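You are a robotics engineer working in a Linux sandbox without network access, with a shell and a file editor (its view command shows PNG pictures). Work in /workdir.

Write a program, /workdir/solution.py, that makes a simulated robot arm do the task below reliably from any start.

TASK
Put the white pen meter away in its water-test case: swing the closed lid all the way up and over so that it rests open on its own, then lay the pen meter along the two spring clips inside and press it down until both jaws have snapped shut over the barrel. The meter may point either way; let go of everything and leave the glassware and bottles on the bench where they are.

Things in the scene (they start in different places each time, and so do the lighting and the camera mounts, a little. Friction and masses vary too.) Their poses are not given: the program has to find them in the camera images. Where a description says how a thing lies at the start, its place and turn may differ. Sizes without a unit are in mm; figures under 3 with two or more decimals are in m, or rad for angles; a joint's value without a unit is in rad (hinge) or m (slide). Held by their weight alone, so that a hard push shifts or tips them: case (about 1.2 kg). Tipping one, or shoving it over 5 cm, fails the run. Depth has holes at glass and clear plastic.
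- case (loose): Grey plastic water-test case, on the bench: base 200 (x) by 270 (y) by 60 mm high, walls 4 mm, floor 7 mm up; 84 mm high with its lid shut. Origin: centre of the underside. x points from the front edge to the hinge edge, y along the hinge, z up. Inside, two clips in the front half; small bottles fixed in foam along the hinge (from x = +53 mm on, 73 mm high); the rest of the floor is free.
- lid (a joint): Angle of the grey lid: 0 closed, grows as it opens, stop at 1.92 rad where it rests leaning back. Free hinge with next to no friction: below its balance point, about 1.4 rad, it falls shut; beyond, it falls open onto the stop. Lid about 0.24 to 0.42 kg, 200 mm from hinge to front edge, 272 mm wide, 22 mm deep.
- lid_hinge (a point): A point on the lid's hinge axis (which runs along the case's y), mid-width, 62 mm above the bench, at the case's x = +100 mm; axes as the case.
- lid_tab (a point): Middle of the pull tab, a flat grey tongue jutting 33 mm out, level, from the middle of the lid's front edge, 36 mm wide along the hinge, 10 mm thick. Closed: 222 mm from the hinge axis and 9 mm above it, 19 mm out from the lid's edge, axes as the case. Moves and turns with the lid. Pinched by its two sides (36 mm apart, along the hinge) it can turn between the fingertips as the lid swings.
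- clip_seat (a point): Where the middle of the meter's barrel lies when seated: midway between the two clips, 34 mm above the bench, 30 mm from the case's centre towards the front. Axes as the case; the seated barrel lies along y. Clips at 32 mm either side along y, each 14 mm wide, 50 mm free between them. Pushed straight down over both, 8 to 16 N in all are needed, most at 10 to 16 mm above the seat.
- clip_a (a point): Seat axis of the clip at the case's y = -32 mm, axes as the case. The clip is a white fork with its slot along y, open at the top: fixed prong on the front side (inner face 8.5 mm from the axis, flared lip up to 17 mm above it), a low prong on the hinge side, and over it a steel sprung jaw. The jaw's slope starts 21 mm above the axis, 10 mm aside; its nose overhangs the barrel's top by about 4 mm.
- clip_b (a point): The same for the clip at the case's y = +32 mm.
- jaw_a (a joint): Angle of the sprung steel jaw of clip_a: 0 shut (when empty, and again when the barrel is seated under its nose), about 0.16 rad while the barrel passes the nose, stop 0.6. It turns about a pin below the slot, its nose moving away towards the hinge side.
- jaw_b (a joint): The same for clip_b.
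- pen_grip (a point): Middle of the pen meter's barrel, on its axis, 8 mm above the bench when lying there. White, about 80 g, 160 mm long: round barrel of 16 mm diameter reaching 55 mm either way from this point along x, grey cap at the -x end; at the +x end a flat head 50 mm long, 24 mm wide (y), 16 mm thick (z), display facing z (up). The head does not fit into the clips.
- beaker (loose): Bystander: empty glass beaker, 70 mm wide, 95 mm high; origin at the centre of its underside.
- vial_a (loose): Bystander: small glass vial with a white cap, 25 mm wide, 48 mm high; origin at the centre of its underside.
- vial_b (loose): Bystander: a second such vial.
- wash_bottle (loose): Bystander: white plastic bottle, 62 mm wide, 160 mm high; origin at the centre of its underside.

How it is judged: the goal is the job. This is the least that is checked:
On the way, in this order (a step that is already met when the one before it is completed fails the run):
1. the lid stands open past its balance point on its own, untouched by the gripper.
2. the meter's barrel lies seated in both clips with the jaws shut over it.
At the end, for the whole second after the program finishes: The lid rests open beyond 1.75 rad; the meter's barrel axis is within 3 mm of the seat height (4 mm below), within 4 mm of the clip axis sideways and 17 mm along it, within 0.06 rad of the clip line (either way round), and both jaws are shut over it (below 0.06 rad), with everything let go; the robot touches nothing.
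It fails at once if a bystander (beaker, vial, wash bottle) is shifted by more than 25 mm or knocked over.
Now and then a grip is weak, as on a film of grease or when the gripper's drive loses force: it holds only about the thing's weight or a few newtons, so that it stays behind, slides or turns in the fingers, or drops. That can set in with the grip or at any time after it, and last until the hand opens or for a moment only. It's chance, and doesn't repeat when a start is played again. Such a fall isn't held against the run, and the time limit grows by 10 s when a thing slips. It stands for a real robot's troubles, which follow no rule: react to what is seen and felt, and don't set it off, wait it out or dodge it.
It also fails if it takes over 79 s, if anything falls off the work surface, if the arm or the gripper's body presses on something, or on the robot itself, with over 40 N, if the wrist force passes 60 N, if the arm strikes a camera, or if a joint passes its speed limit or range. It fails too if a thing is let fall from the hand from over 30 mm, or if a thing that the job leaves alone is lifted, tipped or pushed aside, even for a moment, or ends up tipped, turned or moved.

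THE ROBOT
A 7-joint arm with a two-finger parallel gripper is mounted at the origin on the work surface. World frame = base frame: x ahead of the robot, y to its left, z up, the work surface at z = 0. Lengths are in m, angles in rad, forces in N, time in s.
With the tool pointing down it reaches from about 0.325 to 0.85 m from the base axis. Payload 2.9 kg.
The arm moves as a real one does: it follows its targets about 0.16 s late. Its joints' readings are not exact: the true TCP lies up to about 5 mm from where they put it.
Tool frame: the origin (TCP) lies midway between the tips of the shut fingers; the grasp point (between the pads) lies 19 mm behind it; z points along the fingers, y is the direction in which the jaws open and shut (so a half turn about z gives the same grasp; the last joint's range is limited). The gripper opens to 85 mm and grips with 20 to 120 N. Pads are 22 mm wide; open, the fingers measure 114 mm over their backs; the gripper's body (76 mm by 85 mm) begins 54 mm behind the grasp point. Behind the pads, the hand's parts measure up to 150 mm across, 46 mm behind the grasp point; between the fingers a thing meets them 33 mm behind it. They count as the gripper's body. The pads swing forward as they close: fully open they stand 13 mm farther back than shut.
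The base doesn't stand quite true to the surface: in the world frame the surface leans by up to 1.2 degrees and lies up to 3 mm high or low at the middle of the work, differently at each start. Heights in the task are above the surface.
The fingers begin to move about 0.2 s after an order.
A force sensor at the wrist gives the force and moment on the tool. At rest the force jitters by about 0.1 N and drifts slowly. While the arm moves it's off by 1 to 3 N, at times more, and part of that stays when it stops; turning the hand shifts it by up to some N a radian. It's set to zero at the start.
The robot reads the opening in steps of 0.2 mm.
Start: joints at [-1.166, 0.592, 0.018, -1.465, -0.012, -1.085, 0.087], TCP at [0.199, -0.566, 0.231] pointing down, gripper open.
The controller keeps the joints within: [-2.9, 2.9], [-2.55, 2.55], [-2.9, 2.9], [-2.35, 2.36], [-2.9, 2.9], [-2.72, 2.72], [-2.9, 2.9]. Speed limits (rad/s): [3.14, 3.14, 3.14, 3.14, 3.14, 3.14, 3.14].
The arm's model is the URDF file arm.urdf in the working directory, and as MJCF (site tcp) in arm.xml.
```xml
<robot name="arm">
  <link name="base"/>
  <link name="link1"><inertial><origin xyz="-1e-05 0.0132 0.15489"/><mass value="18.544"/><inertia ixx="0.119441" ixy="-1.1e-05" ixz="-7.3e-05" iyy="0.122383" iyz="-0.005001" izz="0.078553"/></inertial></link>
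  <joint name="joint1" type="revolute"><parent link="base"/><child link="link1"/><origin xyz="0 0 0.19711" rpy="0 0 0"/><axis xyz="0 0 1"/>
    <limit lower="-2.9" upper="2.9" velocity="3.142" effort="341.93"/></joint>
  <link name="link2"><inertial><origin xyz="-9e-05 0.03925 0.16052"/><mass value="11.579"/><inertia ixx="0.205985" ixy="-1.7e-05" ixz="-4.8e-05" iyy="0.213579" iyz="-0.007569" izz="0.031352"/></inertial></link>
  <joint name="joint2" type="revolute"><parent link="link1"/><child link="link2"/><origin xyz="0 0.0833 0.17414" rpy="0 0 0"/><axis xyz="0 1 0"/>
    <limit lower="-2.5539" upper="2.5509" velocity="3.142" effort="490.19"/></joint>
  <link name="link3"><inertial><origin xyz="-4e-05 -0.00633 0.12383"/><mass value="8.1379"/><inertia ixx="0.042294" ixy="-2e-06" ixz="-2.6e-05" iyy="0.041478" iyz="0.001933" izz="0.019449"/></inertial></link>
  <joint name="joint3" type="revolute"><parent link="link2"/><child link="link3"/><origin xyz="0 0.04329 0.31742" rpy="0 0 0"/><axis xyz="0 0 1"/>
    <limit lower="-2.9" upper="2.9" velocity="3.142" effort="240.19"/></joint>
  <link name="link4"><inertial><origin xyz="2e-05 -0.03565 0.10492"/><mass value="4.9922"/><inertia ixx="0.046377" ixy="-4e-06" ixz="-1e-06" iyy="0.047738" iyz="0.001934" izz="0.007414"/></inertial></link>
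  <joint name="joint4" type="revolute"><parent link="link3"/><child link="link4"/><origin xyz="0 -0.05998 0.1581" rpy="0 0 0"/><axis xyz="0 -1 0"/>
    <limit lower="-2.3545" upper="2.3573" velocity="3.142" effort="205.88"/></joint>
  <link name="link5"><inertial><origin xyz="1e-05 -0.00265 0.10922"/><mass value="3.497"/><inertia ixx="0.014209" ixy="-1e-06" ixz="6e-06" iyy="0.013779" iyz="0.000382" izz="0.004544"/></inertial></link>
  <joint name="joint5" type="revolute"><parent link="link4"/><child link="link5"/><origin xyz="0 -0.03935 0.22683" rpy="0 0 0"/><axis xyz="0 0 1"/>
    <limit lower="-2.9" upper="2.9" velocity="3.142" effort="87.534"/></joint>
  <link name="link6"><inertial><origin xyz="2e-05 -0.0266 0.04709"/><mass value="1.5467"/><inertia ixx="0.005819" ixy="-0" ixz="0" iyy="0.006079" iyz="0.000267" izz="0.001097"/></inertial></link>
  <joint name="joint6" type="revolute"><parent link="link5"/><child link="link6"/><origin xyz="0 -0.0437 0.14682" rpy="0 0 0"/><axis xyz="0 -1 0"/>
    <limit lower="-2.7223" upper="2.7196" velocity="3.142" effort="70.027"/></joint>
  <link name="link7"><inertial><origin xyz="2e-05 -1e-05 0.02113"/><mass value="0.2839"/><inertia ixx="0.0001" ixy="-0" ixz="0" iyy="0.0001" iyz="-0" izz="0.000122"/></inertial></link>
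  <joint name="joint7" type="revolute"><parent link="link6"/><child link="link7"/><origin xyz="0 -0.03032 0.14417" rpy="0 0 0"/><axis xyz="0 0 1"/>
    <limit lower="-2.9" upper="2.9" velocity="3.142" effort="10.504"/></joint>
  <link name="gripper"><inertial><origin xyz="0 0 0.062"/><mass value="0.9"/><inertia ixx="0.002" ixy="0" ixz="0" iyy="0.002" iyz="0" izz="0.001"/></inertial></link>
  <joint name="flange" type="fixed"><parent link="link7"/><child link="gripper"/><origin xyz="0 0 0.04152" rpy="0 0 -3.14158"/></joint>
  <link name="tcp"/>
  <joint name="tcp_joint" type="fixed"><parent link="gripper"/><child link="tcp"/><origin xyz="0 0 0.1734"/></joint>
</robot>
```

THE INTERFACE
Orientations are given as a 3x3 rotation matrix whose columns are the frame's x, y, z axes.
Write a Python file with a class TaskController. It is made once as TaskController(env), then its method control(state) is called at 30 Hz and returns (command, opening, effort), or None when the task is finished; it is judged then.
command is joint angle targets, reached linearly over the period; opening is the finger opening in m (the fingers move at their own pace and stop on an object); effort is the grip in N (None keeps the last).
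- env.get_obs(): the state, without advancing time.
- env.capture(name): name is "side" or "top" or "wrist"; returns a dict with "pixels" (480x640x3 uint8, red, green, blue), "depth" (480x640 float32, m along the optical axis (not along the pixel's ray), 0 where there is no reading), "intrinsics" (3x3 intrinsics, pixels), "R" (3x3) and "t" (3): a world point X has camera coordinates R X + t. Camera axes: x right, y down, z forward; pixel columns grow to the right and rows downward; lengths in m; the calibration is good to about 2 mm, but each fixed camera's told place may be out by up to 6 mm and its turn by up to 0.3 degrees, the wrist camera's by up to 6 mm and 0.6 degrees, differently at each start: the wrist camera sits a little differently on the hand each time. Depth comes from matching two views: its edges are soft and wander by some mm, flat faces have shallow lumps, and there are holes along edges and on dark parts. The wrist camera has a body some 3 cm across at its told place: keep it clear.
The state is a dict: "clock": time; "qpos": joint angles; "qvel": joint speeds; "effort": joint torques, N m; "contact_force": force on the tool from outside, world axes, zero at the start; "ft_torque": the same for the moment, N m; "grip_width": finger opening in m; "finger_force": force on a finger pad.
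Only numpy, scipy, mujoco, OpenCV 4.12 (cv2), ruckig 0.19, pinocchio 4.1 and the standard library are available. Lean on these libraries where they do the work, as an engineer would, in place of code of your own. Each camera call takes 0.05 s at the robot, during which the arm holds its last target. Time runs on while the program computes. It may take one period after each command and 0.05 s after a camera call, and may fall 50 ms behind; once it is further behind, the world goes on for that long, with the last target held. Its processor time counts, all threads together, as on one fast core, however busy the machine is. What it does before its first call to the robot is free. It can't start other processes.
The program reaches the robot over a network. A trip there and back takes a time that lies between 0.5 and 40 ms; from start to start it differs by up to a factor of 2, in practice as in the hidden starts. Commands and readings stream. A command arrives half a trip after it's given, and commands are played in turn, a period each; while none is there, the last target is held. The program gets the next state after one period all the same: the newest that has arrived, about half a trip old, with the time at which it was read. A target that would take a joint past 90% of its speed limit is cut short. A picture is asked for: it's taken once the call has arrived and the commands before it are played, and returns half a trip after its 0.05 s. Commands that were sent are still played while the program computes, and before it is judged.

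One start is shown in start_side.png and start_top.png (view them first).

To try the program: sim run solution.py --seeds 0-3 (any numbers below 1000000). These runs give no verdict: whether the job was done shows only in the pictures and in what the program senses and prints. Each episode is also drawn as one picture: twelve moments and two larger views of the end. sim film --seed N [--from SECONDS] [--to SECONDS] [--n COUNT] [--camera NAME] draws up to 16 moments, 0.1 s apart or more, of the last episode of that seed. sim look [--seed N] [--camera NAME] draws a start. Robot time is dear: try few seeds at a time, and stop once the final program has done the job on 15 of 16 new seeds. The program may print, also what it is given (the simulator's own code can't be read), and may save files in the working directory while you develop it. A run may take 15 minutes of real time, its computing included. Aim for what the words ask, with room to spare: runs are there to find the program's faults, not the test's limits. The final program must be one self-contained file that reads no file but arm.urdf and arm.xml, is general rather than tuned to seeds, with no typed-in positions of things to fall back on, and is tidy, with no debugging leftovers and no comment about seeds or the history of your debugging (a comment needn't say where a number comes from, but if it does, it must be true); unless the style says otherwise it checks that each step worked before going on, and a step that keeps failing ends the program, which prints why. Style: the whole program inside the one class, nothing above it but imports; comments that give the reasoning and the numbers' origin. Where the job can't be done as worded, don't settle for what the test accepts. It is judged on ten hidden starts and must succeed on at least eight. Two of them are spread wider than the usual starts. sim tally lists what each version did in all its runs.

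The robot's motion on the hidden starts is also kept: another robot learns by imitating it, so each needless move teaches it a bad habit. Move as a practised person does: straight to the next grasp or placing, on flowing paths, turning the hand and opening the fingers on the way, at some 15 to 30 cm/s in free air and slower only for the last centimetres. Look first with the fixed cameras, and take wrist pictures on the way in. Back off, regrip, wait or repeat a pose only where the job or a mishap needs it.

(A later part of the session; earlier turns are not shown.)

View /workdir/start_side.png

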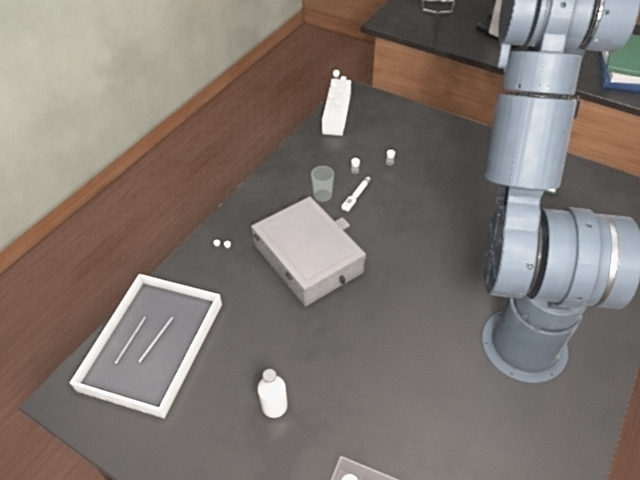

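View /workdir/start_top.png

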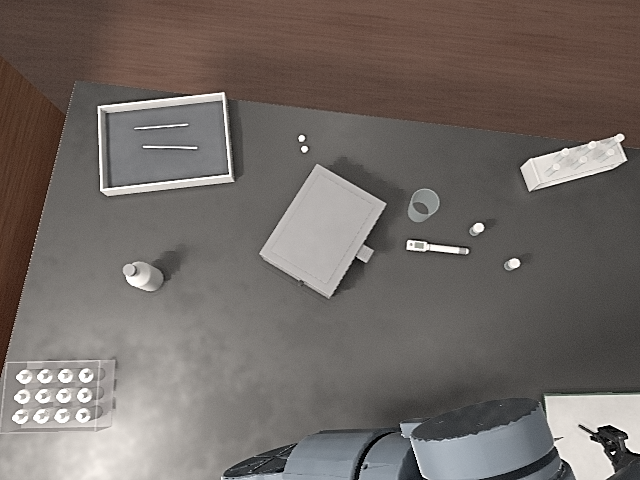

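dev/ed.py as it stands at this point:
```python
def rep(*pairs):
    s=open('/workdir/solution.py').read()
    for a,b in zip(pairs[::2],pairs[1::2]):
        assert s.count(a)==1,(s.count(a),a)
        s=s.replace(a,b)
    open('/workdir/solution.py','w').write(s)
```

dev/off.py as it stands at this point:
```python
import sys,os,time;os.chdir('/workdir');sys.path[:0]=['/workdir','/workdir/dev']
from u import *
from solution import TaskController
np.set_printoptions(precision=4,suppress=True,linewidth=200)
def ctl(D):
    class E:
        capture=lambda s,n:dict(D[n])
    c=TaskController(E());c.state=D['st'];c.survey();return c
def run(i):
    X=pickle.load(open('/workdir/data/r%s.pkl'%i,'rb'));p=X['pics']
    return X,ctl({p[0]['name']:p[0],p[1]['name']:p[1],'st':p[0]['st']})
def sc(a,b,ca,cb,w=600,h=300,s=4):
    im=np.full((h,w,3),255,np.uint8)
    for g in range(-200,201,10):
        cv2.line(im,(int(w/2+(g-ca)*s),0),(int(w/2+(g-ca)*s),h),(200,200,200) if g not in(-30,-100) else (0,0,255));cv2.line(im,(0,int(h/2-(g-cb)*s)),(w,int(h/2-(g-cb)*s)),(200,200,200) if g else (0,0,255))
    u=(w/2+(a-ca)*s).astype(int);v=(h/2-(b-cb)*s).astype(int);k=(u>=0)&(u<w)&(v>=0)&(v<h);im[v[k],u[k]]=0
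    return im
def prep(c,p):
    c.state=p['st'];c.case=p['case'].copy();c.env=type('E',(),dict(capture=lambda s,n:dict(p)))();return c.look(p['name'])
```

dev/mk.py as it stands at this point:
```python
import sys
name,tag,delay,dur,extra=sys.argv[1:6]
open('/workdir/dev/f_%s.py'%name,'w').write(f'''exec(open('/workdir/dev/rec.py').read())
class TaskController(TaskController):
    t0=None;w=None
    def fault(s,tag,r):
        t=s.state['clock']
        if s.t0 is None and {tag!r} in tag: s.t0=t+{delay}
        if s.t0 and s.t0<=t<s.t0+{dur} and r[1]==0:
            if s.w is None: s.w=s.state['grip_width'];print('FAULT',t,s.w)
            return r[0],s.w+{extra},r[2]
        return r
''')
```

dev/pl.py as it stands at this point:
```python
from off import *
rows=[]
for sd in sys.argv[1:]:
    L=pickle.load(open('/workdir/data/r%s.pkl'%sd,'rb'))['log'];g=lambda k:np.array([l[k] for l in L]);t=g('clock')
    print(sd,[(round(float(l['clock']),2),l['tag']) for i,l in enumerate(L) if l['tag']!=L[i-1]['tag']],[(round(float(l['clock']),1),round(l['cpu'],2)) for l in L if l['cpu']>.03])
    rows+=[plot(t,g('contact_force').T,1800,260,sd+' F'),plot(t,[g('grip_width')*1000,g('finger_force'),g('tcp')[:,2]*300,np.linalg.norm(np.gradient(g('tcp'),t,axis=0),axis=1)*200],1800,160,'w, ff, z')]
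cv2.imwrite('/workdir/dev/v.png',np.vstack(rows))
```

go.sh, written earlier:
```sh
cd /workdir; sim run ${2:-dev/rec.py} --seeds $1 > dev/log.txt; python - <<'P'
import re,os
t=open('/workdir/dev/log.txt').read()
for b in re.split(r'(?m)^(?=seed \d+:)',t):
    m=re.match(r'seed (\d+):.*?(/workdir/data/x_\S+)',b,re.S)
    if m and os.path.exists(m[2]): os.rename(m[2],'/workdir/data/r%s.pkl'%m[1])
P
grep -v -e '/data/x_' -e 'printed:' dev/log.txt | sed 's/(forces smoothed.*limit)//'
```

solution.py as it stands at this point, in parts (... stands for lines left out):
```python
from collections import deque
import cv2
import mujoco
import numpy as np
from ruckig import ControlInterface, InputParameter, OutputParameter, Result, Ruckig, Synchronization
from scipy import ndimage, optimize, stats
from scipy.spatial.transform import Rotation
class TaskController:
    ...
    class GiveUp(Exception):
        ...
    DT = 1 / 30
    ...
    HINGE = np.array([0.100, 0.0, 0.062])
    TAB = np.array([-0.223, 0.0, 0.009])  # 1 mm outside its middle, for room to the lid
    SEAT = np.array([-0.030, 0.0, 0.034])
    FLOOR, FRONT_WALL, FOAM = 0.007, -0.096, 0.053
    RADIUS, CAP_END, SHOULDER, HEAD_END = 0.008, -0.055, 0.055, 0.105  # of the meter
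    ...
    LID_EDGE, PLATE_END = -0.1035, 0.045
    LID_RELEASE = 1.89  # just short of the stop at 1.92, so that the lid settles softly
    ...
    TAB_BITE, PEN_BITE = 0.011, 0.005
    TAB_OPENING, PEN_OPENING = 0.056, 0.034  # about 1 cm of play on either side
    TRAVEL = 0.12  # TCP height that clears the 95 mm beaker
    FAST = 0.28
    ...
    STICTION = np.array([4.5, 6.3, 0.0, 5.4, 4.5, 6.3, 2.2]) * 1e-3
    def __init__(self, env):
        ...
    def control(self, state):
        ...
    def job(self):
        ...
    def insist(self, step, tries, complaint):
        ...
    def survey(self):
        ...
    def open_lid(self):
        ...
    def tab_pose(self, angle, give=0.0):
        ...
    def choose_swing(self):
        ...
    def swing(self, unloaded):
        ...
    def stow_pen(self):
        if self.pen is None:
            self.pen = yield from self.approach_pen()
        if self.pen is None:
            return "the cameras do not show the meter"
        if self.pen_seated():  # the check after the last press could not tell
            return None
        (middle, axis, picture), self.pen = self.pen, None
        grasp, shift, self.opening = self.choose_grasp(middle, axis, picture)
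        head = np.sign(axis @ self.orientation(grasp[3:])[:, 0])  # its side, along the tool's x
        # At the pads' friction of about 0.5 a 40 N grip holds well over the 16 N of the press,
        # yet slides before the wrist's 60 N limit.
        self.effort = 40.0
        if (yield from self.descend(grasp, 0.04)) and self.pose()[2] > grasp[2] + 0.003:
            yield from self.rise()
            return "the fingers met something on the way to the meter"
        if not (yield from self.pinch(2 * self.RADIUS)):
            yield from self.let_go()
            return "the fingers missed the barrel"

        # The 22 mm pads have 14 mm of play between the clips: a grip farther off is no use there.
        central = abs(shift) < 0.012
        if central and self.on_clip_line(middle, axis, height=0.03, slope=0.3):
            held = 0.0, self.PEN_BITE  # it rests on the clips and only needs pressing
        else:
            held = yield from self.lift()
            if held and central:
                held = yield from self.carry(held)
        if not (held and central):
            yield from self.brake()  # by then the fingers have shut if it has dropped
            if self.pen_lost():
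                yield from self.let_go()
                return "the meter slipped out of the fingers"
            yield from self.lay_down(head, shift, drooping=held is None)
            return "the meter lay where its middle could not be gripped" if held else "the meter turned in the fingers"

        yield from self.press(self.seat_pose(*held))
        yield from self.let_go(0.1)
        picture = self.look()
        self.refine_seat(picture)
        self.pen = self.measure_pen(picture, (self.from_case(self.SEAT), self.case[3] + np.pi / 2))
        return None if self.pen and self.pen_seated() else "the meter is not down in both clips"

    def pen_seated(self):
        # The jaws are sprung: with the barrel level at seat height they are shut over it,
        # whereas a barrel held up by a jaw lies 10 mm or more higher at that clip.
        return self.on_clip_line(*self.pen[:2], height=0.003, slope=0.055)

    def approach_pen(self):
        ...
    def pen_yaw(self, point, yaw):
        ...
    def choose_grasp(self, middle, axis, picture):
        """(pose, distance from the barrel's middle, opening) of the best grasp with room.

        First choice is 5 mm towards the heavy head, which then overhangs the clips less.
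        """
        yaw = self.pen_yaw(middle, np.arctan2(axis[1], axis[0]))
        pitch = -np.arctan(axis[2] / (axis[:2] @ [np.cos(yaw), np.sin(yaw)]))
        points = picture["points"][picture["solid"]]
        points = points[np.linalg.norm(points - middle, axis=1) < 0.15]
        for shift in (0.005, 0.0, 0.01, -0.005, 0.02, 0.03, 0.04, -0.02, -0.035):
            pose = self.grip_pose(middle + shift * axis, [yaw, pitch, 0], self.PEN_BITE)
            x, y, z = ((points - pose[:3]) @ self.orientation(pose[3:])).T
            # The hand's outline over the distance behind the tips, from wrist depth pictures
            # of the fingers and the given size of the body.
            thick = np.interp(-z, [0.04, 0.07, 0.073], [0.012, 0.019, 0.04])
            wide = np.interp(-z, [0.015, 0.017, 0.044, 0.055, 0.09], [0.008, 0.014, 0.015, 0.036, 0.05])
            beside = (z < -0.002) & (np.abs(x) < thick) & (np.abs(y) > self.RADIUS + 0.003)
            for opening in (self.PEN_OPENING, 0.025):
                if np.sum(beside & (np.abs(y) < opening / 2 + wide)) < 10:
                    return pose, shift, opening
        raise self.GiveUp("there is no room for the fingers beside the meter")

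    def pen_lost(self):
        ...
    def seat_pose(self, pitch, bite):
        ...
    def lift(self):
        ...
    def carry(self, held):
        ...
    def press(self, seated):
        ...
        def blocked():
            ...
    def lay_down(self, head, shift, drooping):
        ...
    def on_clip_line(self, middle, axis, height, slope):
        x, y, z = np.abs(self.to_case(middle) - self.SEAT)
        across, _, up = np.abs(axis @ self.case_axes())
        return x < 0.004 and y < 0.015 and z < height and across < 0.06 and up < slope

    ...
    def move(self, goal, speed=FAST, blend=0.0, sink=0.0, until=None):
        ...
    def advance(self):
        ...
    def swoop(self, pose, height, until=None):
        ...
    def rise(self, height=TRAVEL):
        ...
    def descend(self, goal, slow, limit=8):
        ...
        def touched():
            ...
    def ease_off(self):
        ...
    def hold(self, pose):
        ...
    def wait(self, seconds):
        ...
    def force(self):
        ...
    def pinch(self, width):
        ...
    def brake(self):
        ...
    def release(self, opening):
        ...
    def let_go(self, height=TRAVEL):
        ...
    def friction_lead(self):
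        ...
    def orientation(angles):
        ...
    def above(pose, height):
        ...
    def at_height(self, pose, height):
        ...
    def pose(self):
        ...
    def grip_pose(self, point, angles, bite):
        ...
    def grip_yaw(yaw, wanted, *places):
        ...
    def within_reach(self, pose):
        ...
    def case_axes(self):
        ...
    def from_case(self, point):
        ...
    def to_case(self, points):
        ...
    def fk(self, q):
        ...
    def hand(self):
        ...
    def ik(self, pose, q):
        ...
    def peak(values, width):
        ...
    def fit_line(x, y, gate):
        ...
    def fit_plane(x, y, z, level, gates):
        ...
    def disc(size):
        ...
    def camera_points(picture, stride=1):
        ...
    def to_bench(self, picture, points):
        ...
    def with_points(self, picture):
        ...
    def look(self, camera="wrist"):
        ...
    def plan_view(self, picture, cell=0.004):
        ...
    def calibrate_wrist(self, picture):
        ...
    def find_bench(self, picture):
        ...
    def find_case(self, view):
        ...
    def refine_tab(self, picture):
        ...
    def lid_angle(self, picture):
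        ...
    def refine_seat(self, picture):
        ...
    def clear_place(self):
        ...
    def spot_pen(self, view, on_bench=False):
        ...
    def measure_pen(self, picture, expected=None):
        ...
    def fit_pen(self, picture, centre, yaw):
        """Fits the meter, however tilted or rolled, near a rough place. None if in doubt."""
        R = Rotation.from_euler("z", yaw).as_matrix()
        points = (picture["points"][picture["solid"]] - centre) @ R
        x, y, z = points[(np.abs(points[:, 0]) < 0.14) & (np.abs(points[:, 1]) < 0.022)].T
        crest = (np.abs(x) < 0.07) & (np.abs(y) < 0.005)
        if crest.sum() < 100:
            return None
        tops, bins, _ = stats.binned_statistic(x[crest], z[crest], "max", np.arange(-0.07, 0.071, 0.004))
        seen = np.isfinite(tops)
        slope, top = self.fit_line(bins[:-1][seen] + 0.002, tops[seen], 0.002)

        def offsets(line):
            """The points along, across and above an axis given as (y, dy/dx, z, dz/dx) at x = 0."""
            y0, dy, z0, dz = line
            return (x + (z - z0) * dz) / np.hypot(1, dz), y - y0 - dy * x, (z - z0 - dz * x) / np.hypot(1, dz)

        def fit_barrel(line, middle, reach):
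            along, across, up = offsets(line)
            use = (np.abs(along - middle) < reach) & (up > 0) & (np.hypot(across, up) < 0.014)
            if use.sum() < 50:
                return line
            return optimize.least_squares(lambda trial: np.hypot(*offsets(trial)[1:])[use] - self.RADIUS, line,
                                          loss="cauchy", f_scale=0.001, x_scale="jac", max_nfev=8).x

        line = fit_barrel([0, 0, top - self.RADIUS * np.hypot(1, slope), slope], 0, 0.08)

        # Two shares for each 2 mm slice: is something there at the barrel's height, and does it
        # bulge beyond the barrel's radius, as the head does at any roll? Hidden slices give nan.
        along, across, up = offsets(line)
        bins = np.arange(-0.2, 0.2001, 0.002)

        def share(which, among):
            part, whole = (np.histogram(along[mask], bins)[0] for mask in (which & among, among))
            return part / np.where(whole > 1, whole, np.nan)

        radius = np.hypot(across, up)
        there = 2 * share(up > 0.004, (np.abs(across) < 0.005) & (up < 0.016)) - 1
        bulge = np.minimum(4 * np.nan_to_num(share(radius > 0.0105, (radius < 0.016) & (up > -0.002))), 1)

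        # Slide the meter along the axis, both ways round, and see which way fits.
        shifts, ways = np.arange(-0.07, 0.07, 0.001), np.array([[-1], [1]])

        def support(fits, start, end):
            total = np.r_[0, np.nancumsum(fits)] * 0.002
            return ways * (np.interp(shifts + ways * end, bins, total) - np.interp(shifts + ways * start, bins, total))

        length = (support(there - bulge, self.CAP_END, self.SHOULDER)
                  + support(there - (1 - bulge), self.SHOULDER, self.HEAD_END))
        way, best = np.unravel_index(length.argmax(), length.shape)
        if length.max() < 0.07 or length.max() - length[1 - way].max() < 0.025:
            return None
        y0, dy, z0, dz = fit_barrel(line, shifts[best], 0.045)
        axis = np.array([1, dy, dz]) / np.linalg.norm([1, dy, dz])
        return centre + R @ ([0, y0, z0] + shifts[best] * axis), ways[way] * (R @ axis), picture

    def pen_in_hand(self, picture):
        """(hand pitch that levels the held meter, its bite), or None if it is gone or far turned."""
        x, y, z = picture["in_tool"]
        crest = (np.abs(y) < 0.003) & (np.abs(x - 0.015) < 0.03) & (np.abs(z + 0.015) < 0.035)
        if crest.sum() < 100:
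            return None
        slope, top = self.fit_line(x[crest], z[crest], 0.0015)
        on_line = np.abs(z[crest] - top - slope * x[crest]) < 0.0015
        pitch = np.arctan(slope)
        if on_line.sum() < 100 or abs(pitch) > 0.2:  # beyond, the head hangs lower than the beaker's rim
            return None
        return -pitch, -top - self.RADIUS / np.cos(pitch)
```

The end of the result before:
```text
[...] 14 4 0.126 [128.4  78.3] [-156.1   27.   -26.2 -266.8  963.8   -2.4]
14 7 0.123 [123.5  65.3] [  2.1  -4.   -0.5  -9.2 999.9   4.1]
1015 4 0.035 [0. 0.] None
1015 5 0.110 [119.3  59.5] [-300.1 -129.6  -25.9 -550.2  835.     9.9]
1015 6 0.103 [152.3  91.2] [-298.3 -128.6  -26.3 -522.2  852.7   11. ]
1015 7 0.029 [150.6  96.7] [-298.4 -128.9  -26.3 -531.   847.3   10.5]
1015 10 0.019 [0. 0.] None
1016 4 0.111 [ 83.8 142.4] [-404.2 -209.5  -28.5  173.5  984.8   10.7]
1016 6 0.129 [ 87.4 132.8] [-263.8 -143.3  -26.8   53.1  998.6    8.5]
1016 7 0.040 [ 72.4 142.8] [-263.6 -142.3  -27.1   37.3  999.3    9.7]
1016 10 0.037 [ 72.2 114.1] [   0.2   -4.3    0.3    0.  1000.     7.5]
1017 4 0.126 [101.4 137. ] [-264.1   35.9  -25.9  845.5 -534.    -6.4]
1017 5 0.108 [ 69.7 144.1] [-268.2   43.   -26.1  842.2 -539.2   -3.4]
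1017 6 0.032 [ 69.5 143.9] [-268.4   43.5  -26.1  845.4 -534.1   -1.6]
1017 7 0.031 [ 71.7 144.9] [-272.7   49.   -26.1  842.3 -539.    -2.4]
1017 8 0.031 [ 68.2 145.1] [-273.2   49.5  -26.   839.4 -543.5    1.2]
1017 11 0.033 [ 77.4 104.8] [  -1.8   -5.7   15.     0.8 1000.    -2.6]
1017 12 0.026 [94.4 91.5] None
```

```bash
cd /workdir; python - <<'E'
import sys;sys.path.insert(0,'dev')
from ed import rep
s=open('solution.py').read()
def cut(a,b,new):
    global s
    i=s.index(a);j=s.index(b,i);s=s[:i]+new+s[j:]
cut("        line = fit_barrel([0, 0","    def pen_in_hand",'''        # The head skews the first fit. So try it at either end, fit the rest, and keep the better.
        line = fit_barrel([0, 0, top - self.RADIUS * np.hypot(1, slope), slope], 0, 0.08)
        lines = [fit_barrel(line, middle, 0.045) for middle in self.match_pen(*offsets(line))[0]]
        matches = [(*self.match_pen(*offsets(line)), line) for line in lines]
        middles, lengths, (y0, dy, z0, dz) = max(matches, key=lambda match: match[1].max())
        if lengths.max() < 0.07 or np.ptp(lengths) < 0.02:
            return None
        way, axis = lengths.argmax(), np.array([1, dy, dz]) / np.linalg.norm([1, dy, dz])
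        return centre + R @ ([0, y0, z0] + middles[way] * axis), (-1, 1)[way] * (R @ axis), picture

    def match_pen(self, along, across, up):
        """Slides the meter along an axis, head backwards and head forwards.

        Returns for both ways the best place of the barrel's middle and the length that matches.
        """
        bins = np.arange(-0.2, 0.2001, 0.002)
        middles, ways = np.arange(-0.07, 0.07, 0.001), np.array([[-1], [1]])

        def share(which, among):
            part, whole = (np.histogram(along[mask], bins)[0] for mask in (which & among, among))
            return part / np.where(whole > 1, whole, np.nan)  # hidden slices have no say

        def support(fits, start, end):
            total = np.r_[0, np.nancumsum(fits)] * 0.002
            return ways * (np.interp(middles + ways * end, bins, total) - np.interp(middles + ways * start, bins, total))

        # For each slice: is something there at the barrel's height, and does it bulge beyond
        # the barrel's radius, as the head does at any roll?
        radius = np.hypot(across, up)
        there = 2 * share(up > 0.004, (np.abs(across) < 0.005) & (up < 0.016)) - 1
        bulge = np.minimum(5 * np.nan_to_num(share(radius > 0.01, (radius < 0.016) & (up > -0.002))), 1)
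        lengths = (support(there - bulge, self.CAP_END, self.SHOULDER)
                   + support(there - (1 - bulge), self.SHOULDER, self.HEAD_END))
        return middles[lengths.argmax(axis=1)], lengths.max(axis=1)

''')
open('solution.py','w').write(s)
rep('''        self.pen = self.measure_pen(picture, (self.from_case(self.SEAT), self.case[3] + np.pi / 2))
''','''        self.pen = (self.fit_pen(picture, self.from_case(self.SEAT), self.case[3] + np.pi / 2)
                    or self.measure_pen(picture))
''',"height=0.003, slope=0.055","height=0.003, slope=0.06","x < 0.004 and y < 0.015","x < 0.005 and y < 0.015")
from off import *
src=open('solution.py').read().replace("        if lengths.max() < 0.07","        self.sc=lengths\n        if lengths.max() < 0.07")
import off;ns={};exec(src,ns);off.TaskController=ns['TaskController']
np.set_printoptions(precision=1)
for sd in(0,1,2,3,7,8,9,10,11,12,13,14,1015,1016,1017):
    X,c=run(sd)
    for i,P in enumerate(X['pics']):
        if i<3 or P['st']['grip_width']<.02: continue
        c.sc=np.zeros(2);t=time.time();p=prep(c,P);r=c.fit_pen(p,c.from_case(c.SEAT),c.case[3]+np.pi/2) or c.measure_pen(p);t=time.time()-t
        if r or i>3 or c.sc.any(): print(sd,i,'%.3f'%t,c.sc*1000,r and np.r_[c.to_case(r[0])-c.SEAT,r[1]@c.case_axes()]*1000)
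E
```

```text
0 4 0.035 [ 88.3 149.1] [-321.5 -124.9  -26.5  805.8  592.2   -1.7]
0 7 0.027 [ 55.7 126.9] [  0.7  -3.   -0.  -16.4 999.9   3.8]
1 4 0.029 [ 82. 128.] [-483.2  130.3  -25.3  160.2 -987.1   -2.9]
1 7 0.028 [131.1  82.2] [   0.1    3.     0.9    0.3 -999.8  -18.3]
2 4 0.033 [ 69. 150.] [-332.2   68.7  -25.2  591.2 -806.4  -11.3]
2 7 0.027 [130.3  80.3] [  -0.8    3.     1.5    6.7 -999.7  -24.4]
3 4 0.033 [ 66.  153.4] [-371.4  226.9  -26.5   99.7 -995.   -10. ]
3 7 0.028 [128.4  81.1] [   1.4    5.    -0.3    8.6 -999.8  -17.3]
7 4 0.033 [152.8  65.2] [-391.6 -138.3  -27.  -829.4  558.6    1.4]
7 7 0.027 [130.5  84.5] [  -0.6    3.     1.8    7.7 -999.4  -33.5]
8 4 0.034 [155.5  65.5] [-426.9   28.3  -27.2 -993.6  113.    -6.2]
8 7 0.027 [128.7  82.7] [  -0.9    1.     1.1    6.6 -999.6  -27.8]
9 4 0.033 [ 68.  149.9] [-367.1   73.4  -26.5  604.7 -796.4   -5.3]
9 7 0.026 [131.6  77.6] [   0.     5.     0.5   -9.1 -999.9   -9.9]
10 4 0.031 [153.  65.] [-357.9  -65.1  -25.8 -975.  -222.1   -0. ]
10 7 0.026 [126.3  75.4] [  -0.6    7.     0.2   -4.1 -999.9  -11.7]
11 4 0.030 [ 57.9 151.1] [-395.2  -41.7  -26.7  -65.4  997.8    5.3]
11 7 0.025 [ 54.2 124.3] [  -0.5   -3.     1.1   -4.8 1000.     2.6]
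12 4 0.032 [154.  68.] [-346.  -231.4  -26.7 -771.5  636.2    6.9]
12 7 0.027 [132.6  81. ] [   1.3    5.     0.9    5.4 -999.7  -22.1]
13 4 0.043 [124.  78.] [-211.8   92.4  -25.2 -383.3 -923.6  -10.8]
13 7 0.024 [132.5  81.7] [  -1.3    3.     1.6    3.5 -999.6  -27.3]
14 4 0.055 [147.8  57.3] [-155.6   25.1  -26.3 -266.   964.    -2. ]
14 7 0.026 [ 54.8 130.2] [  2.1  -5.   -0.5  -9.2 999.9   4. ]
1015 3 0.031 [50.  49.5] None
1015 4 0.011 [0. 0.] None
1015 5 0.028 [ 74.5 113.4] [-326.1  -86.9  -24.6  495.  -868.1  -36.3]
1015 6 0.031 [151.9  90.5] [-297.3 -130.3  -26.3 -522.2  852.7   11. ]
1015 7 0.031 [154.8  94.8] [-297.4 -130.6  -26.3 -529.6  848.2   10.2]
1015 10 0.025 [ 54. 129.] [   0.6   -6.    -0.3    4.1 1000.     6.8]
1016 4 0.029 [ 81.9 153.9] [-404.6 -211.5  -28.5  173.9  984.7   10.6]
1016 6 0.051 [ 85.7 132.7] [-263.8 -143.3  -26.8   53.2  998.5    8.4]
1016 7 0.032 [ 72.  135.6] [-263.8 -142.3  -27.1   33.   999.4   12.8]
1016 10 0.023 [ 53.3 123.3] [   0.2   -7.     0.2    0.5 1000.     6.3]
1017 4 0.029 [ 98.2 145.1] [-265.8   37.   -25.9  845.7 -533.7   -6.1]
1017 5 0.034 [ 57.3 152.5] [-269.    43.5  -26.1  842.2 -539.2   -3.4]
1017 6 0.034 [ 56.2 151.4] [-268.4   43.5  -26.1  845.4 -534.1   -1.6]
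1017 7 0.034 [ 58.9 154.9] [-274.3   50.1  -26.1  841.6 -540.1   -2.1]
1017 8 0.034 [ 57.8 153.1] [-273.2   49.5  -26.   839.4 -543.5    1.2]
1017 11 0.025 [ 54.6 124.4] [  -1.8   -6.    15.     0.  1000.    -2.5]
1017 12 0.025 [ 52.7 131.9] [   0.8   -7.    -0.    -9.2 1000.     2.2]
```

```bash
cd /workdir; python - <<'E'
import sys;sys.path.insert(0,'dev')
from ed import rep
rep('''        points = picture["points"][picture["solid"]]
        points = points[np.linalg''','''        pitch *= abs(pitch) > 0.05  # less than that is measuring error
        points = picture["points"][picture["solid"]]
        points = points[np.linalg''')
E
python dev/mk.py turn lift 0.1 0.5 0.0016; sh dev/go.sh 18 dev/f_turn.py
sh dev/go.sh 17 dev/f_press.py
python dev/mk.py drop2 carry/swoop 1.15 0.2 0.004; sh dev/go.sh 19 dev/f_drop2.py
python dev/mk.py lid2 swing 1.85 0.25 0.004; sh dev/go.sh 4 dev/f_lid2.py
python dev/pl.py 18 17 19 4 > /dev/null
```

View /workdir/dev/v.png

```text
seed 18: ran (16.97 s)
  peaks : {'wrist_N': 9.21, 'joint_speed': 0.5}
    lid 1.86 [np.float64(0.0), np.float64(0.0)] -3.1
    pen [-235.4   14.9  -25.6   51.4 -998.6   -8.5]
    grasp (0.005, 0.034)
    FAULT 11.1417 0.014105
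    held [-9.8  4.6]
    held [-7.3  4.4]
    seat True [-2.9 -0.  -0.8 -3.2]
    seat True [-0.5 -0.6 -0.  -2.5]
    pen [   0.4    7.     0.2    2.9 -999.9  -10. ]
    Done: the lid rests open and the meter is seated.
seed 18 drawn, picture: /workdir/pics/film_41_18.png
1 run
seed 17: ran (20.62 s)
  peaks : {'wrist_N': 12.36, 'joint_speed': 0.38}
    lid 1.86 [np.float64(0.0), np.float64(0.0)] -3.1
    pen [-264.3   36.4  -26.1  846.7 -532.1   -3.3]
    grasp (0.005, 0.034)
    held [11.6  4.5]
    held [7.2 4.6]
    seat True [-0.6 -1.8 -0.6  0.1]
    FAULT 14.475 0.014105
    seat True [ 0.6  0.6 -0.1  1.7]
    pen [  -0.5   -7.     7.4   -2.2 1000.    -4. ]
    16.1 s: the meter is not down in both clips.
    grasp (0.005, 0.034)
    seat True [-1.1  0.8  0.  -5. ]
    pen [   0.2   -5.     0.1   -7.2 1000.    -0.7]
    Done: the lid rests open and the meter is seated.
seed 17 drawn, picture: /workdir/pics/film_42_17.png
1 run
seed 19: ran (24.02 s)
  peaks : {'wrist_N': 10.1, 'joint_speed': 0.29}
    lid 1.86 [np.float64(0.0), np.float64(0.0)] -3.1
    pen [-511.5  -82.1  -26.   755.7  654.9   -3.2]
    grasp (0.005, 0.034)
    held [9.3 4.4]
    FAULT 13.9083 0.014105
    15.5 s: the meter slipped out of the fingers.
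    pen [-220.8  -36.6  -25.6  400.3  916.4   -1.2]
    pen [-220.5  -36.6  -26.4  400.7  916.2   -3.5]
    grasp (0.005, 0.034)
    held [10.1  4.9]
    held [11.   4.9]
    seat True [-3.3 -2.  -1.1 -7.5]
    seat True [0.7 0.4 0.  1. ]
    pen [  -0.2   -5.     0.1   -1.6 1000.    -3.7]
    Done: the lid rests open and the meter is seated.
seed 19 drawn, picture: /workdir/pics/film_43_19.png
1 run
seed 4: ran (24.37 s)
  peaks : {'wrist_N': 9.78, 'joint_speed': 0.48}
    FAULT 6.2917 0.035495
    lid nan [np.float64(0.0), np.float64(0.0)] -3.1
    lid 0.06 [np.float64(0.0), np.float64(0.0)] -3.1
    7.6 s: the lid fell shut.
    lid 1.86 [np.float64(0.0), np.float64(0.0)] -3.1
    pen [-335.6 -154.8  -26.1  372.7 -927.9   -9.9]
    grasp (0.005, 0.034)
    held [-12.8   4.1]
    held [-10.4   4.1]
    seat True [-3.1  0.  -0.7 11.4]
    seat True [ 0.2 -0.6 -0.1  0.4]
    pen [  -0.2    3.     0.4   -2.  -999.8  -20.4]
    Done: the lid rests open and the meter is seated.
seed 4 drawn, picture: /workdir/pics/film_44_4.png
1 run
```

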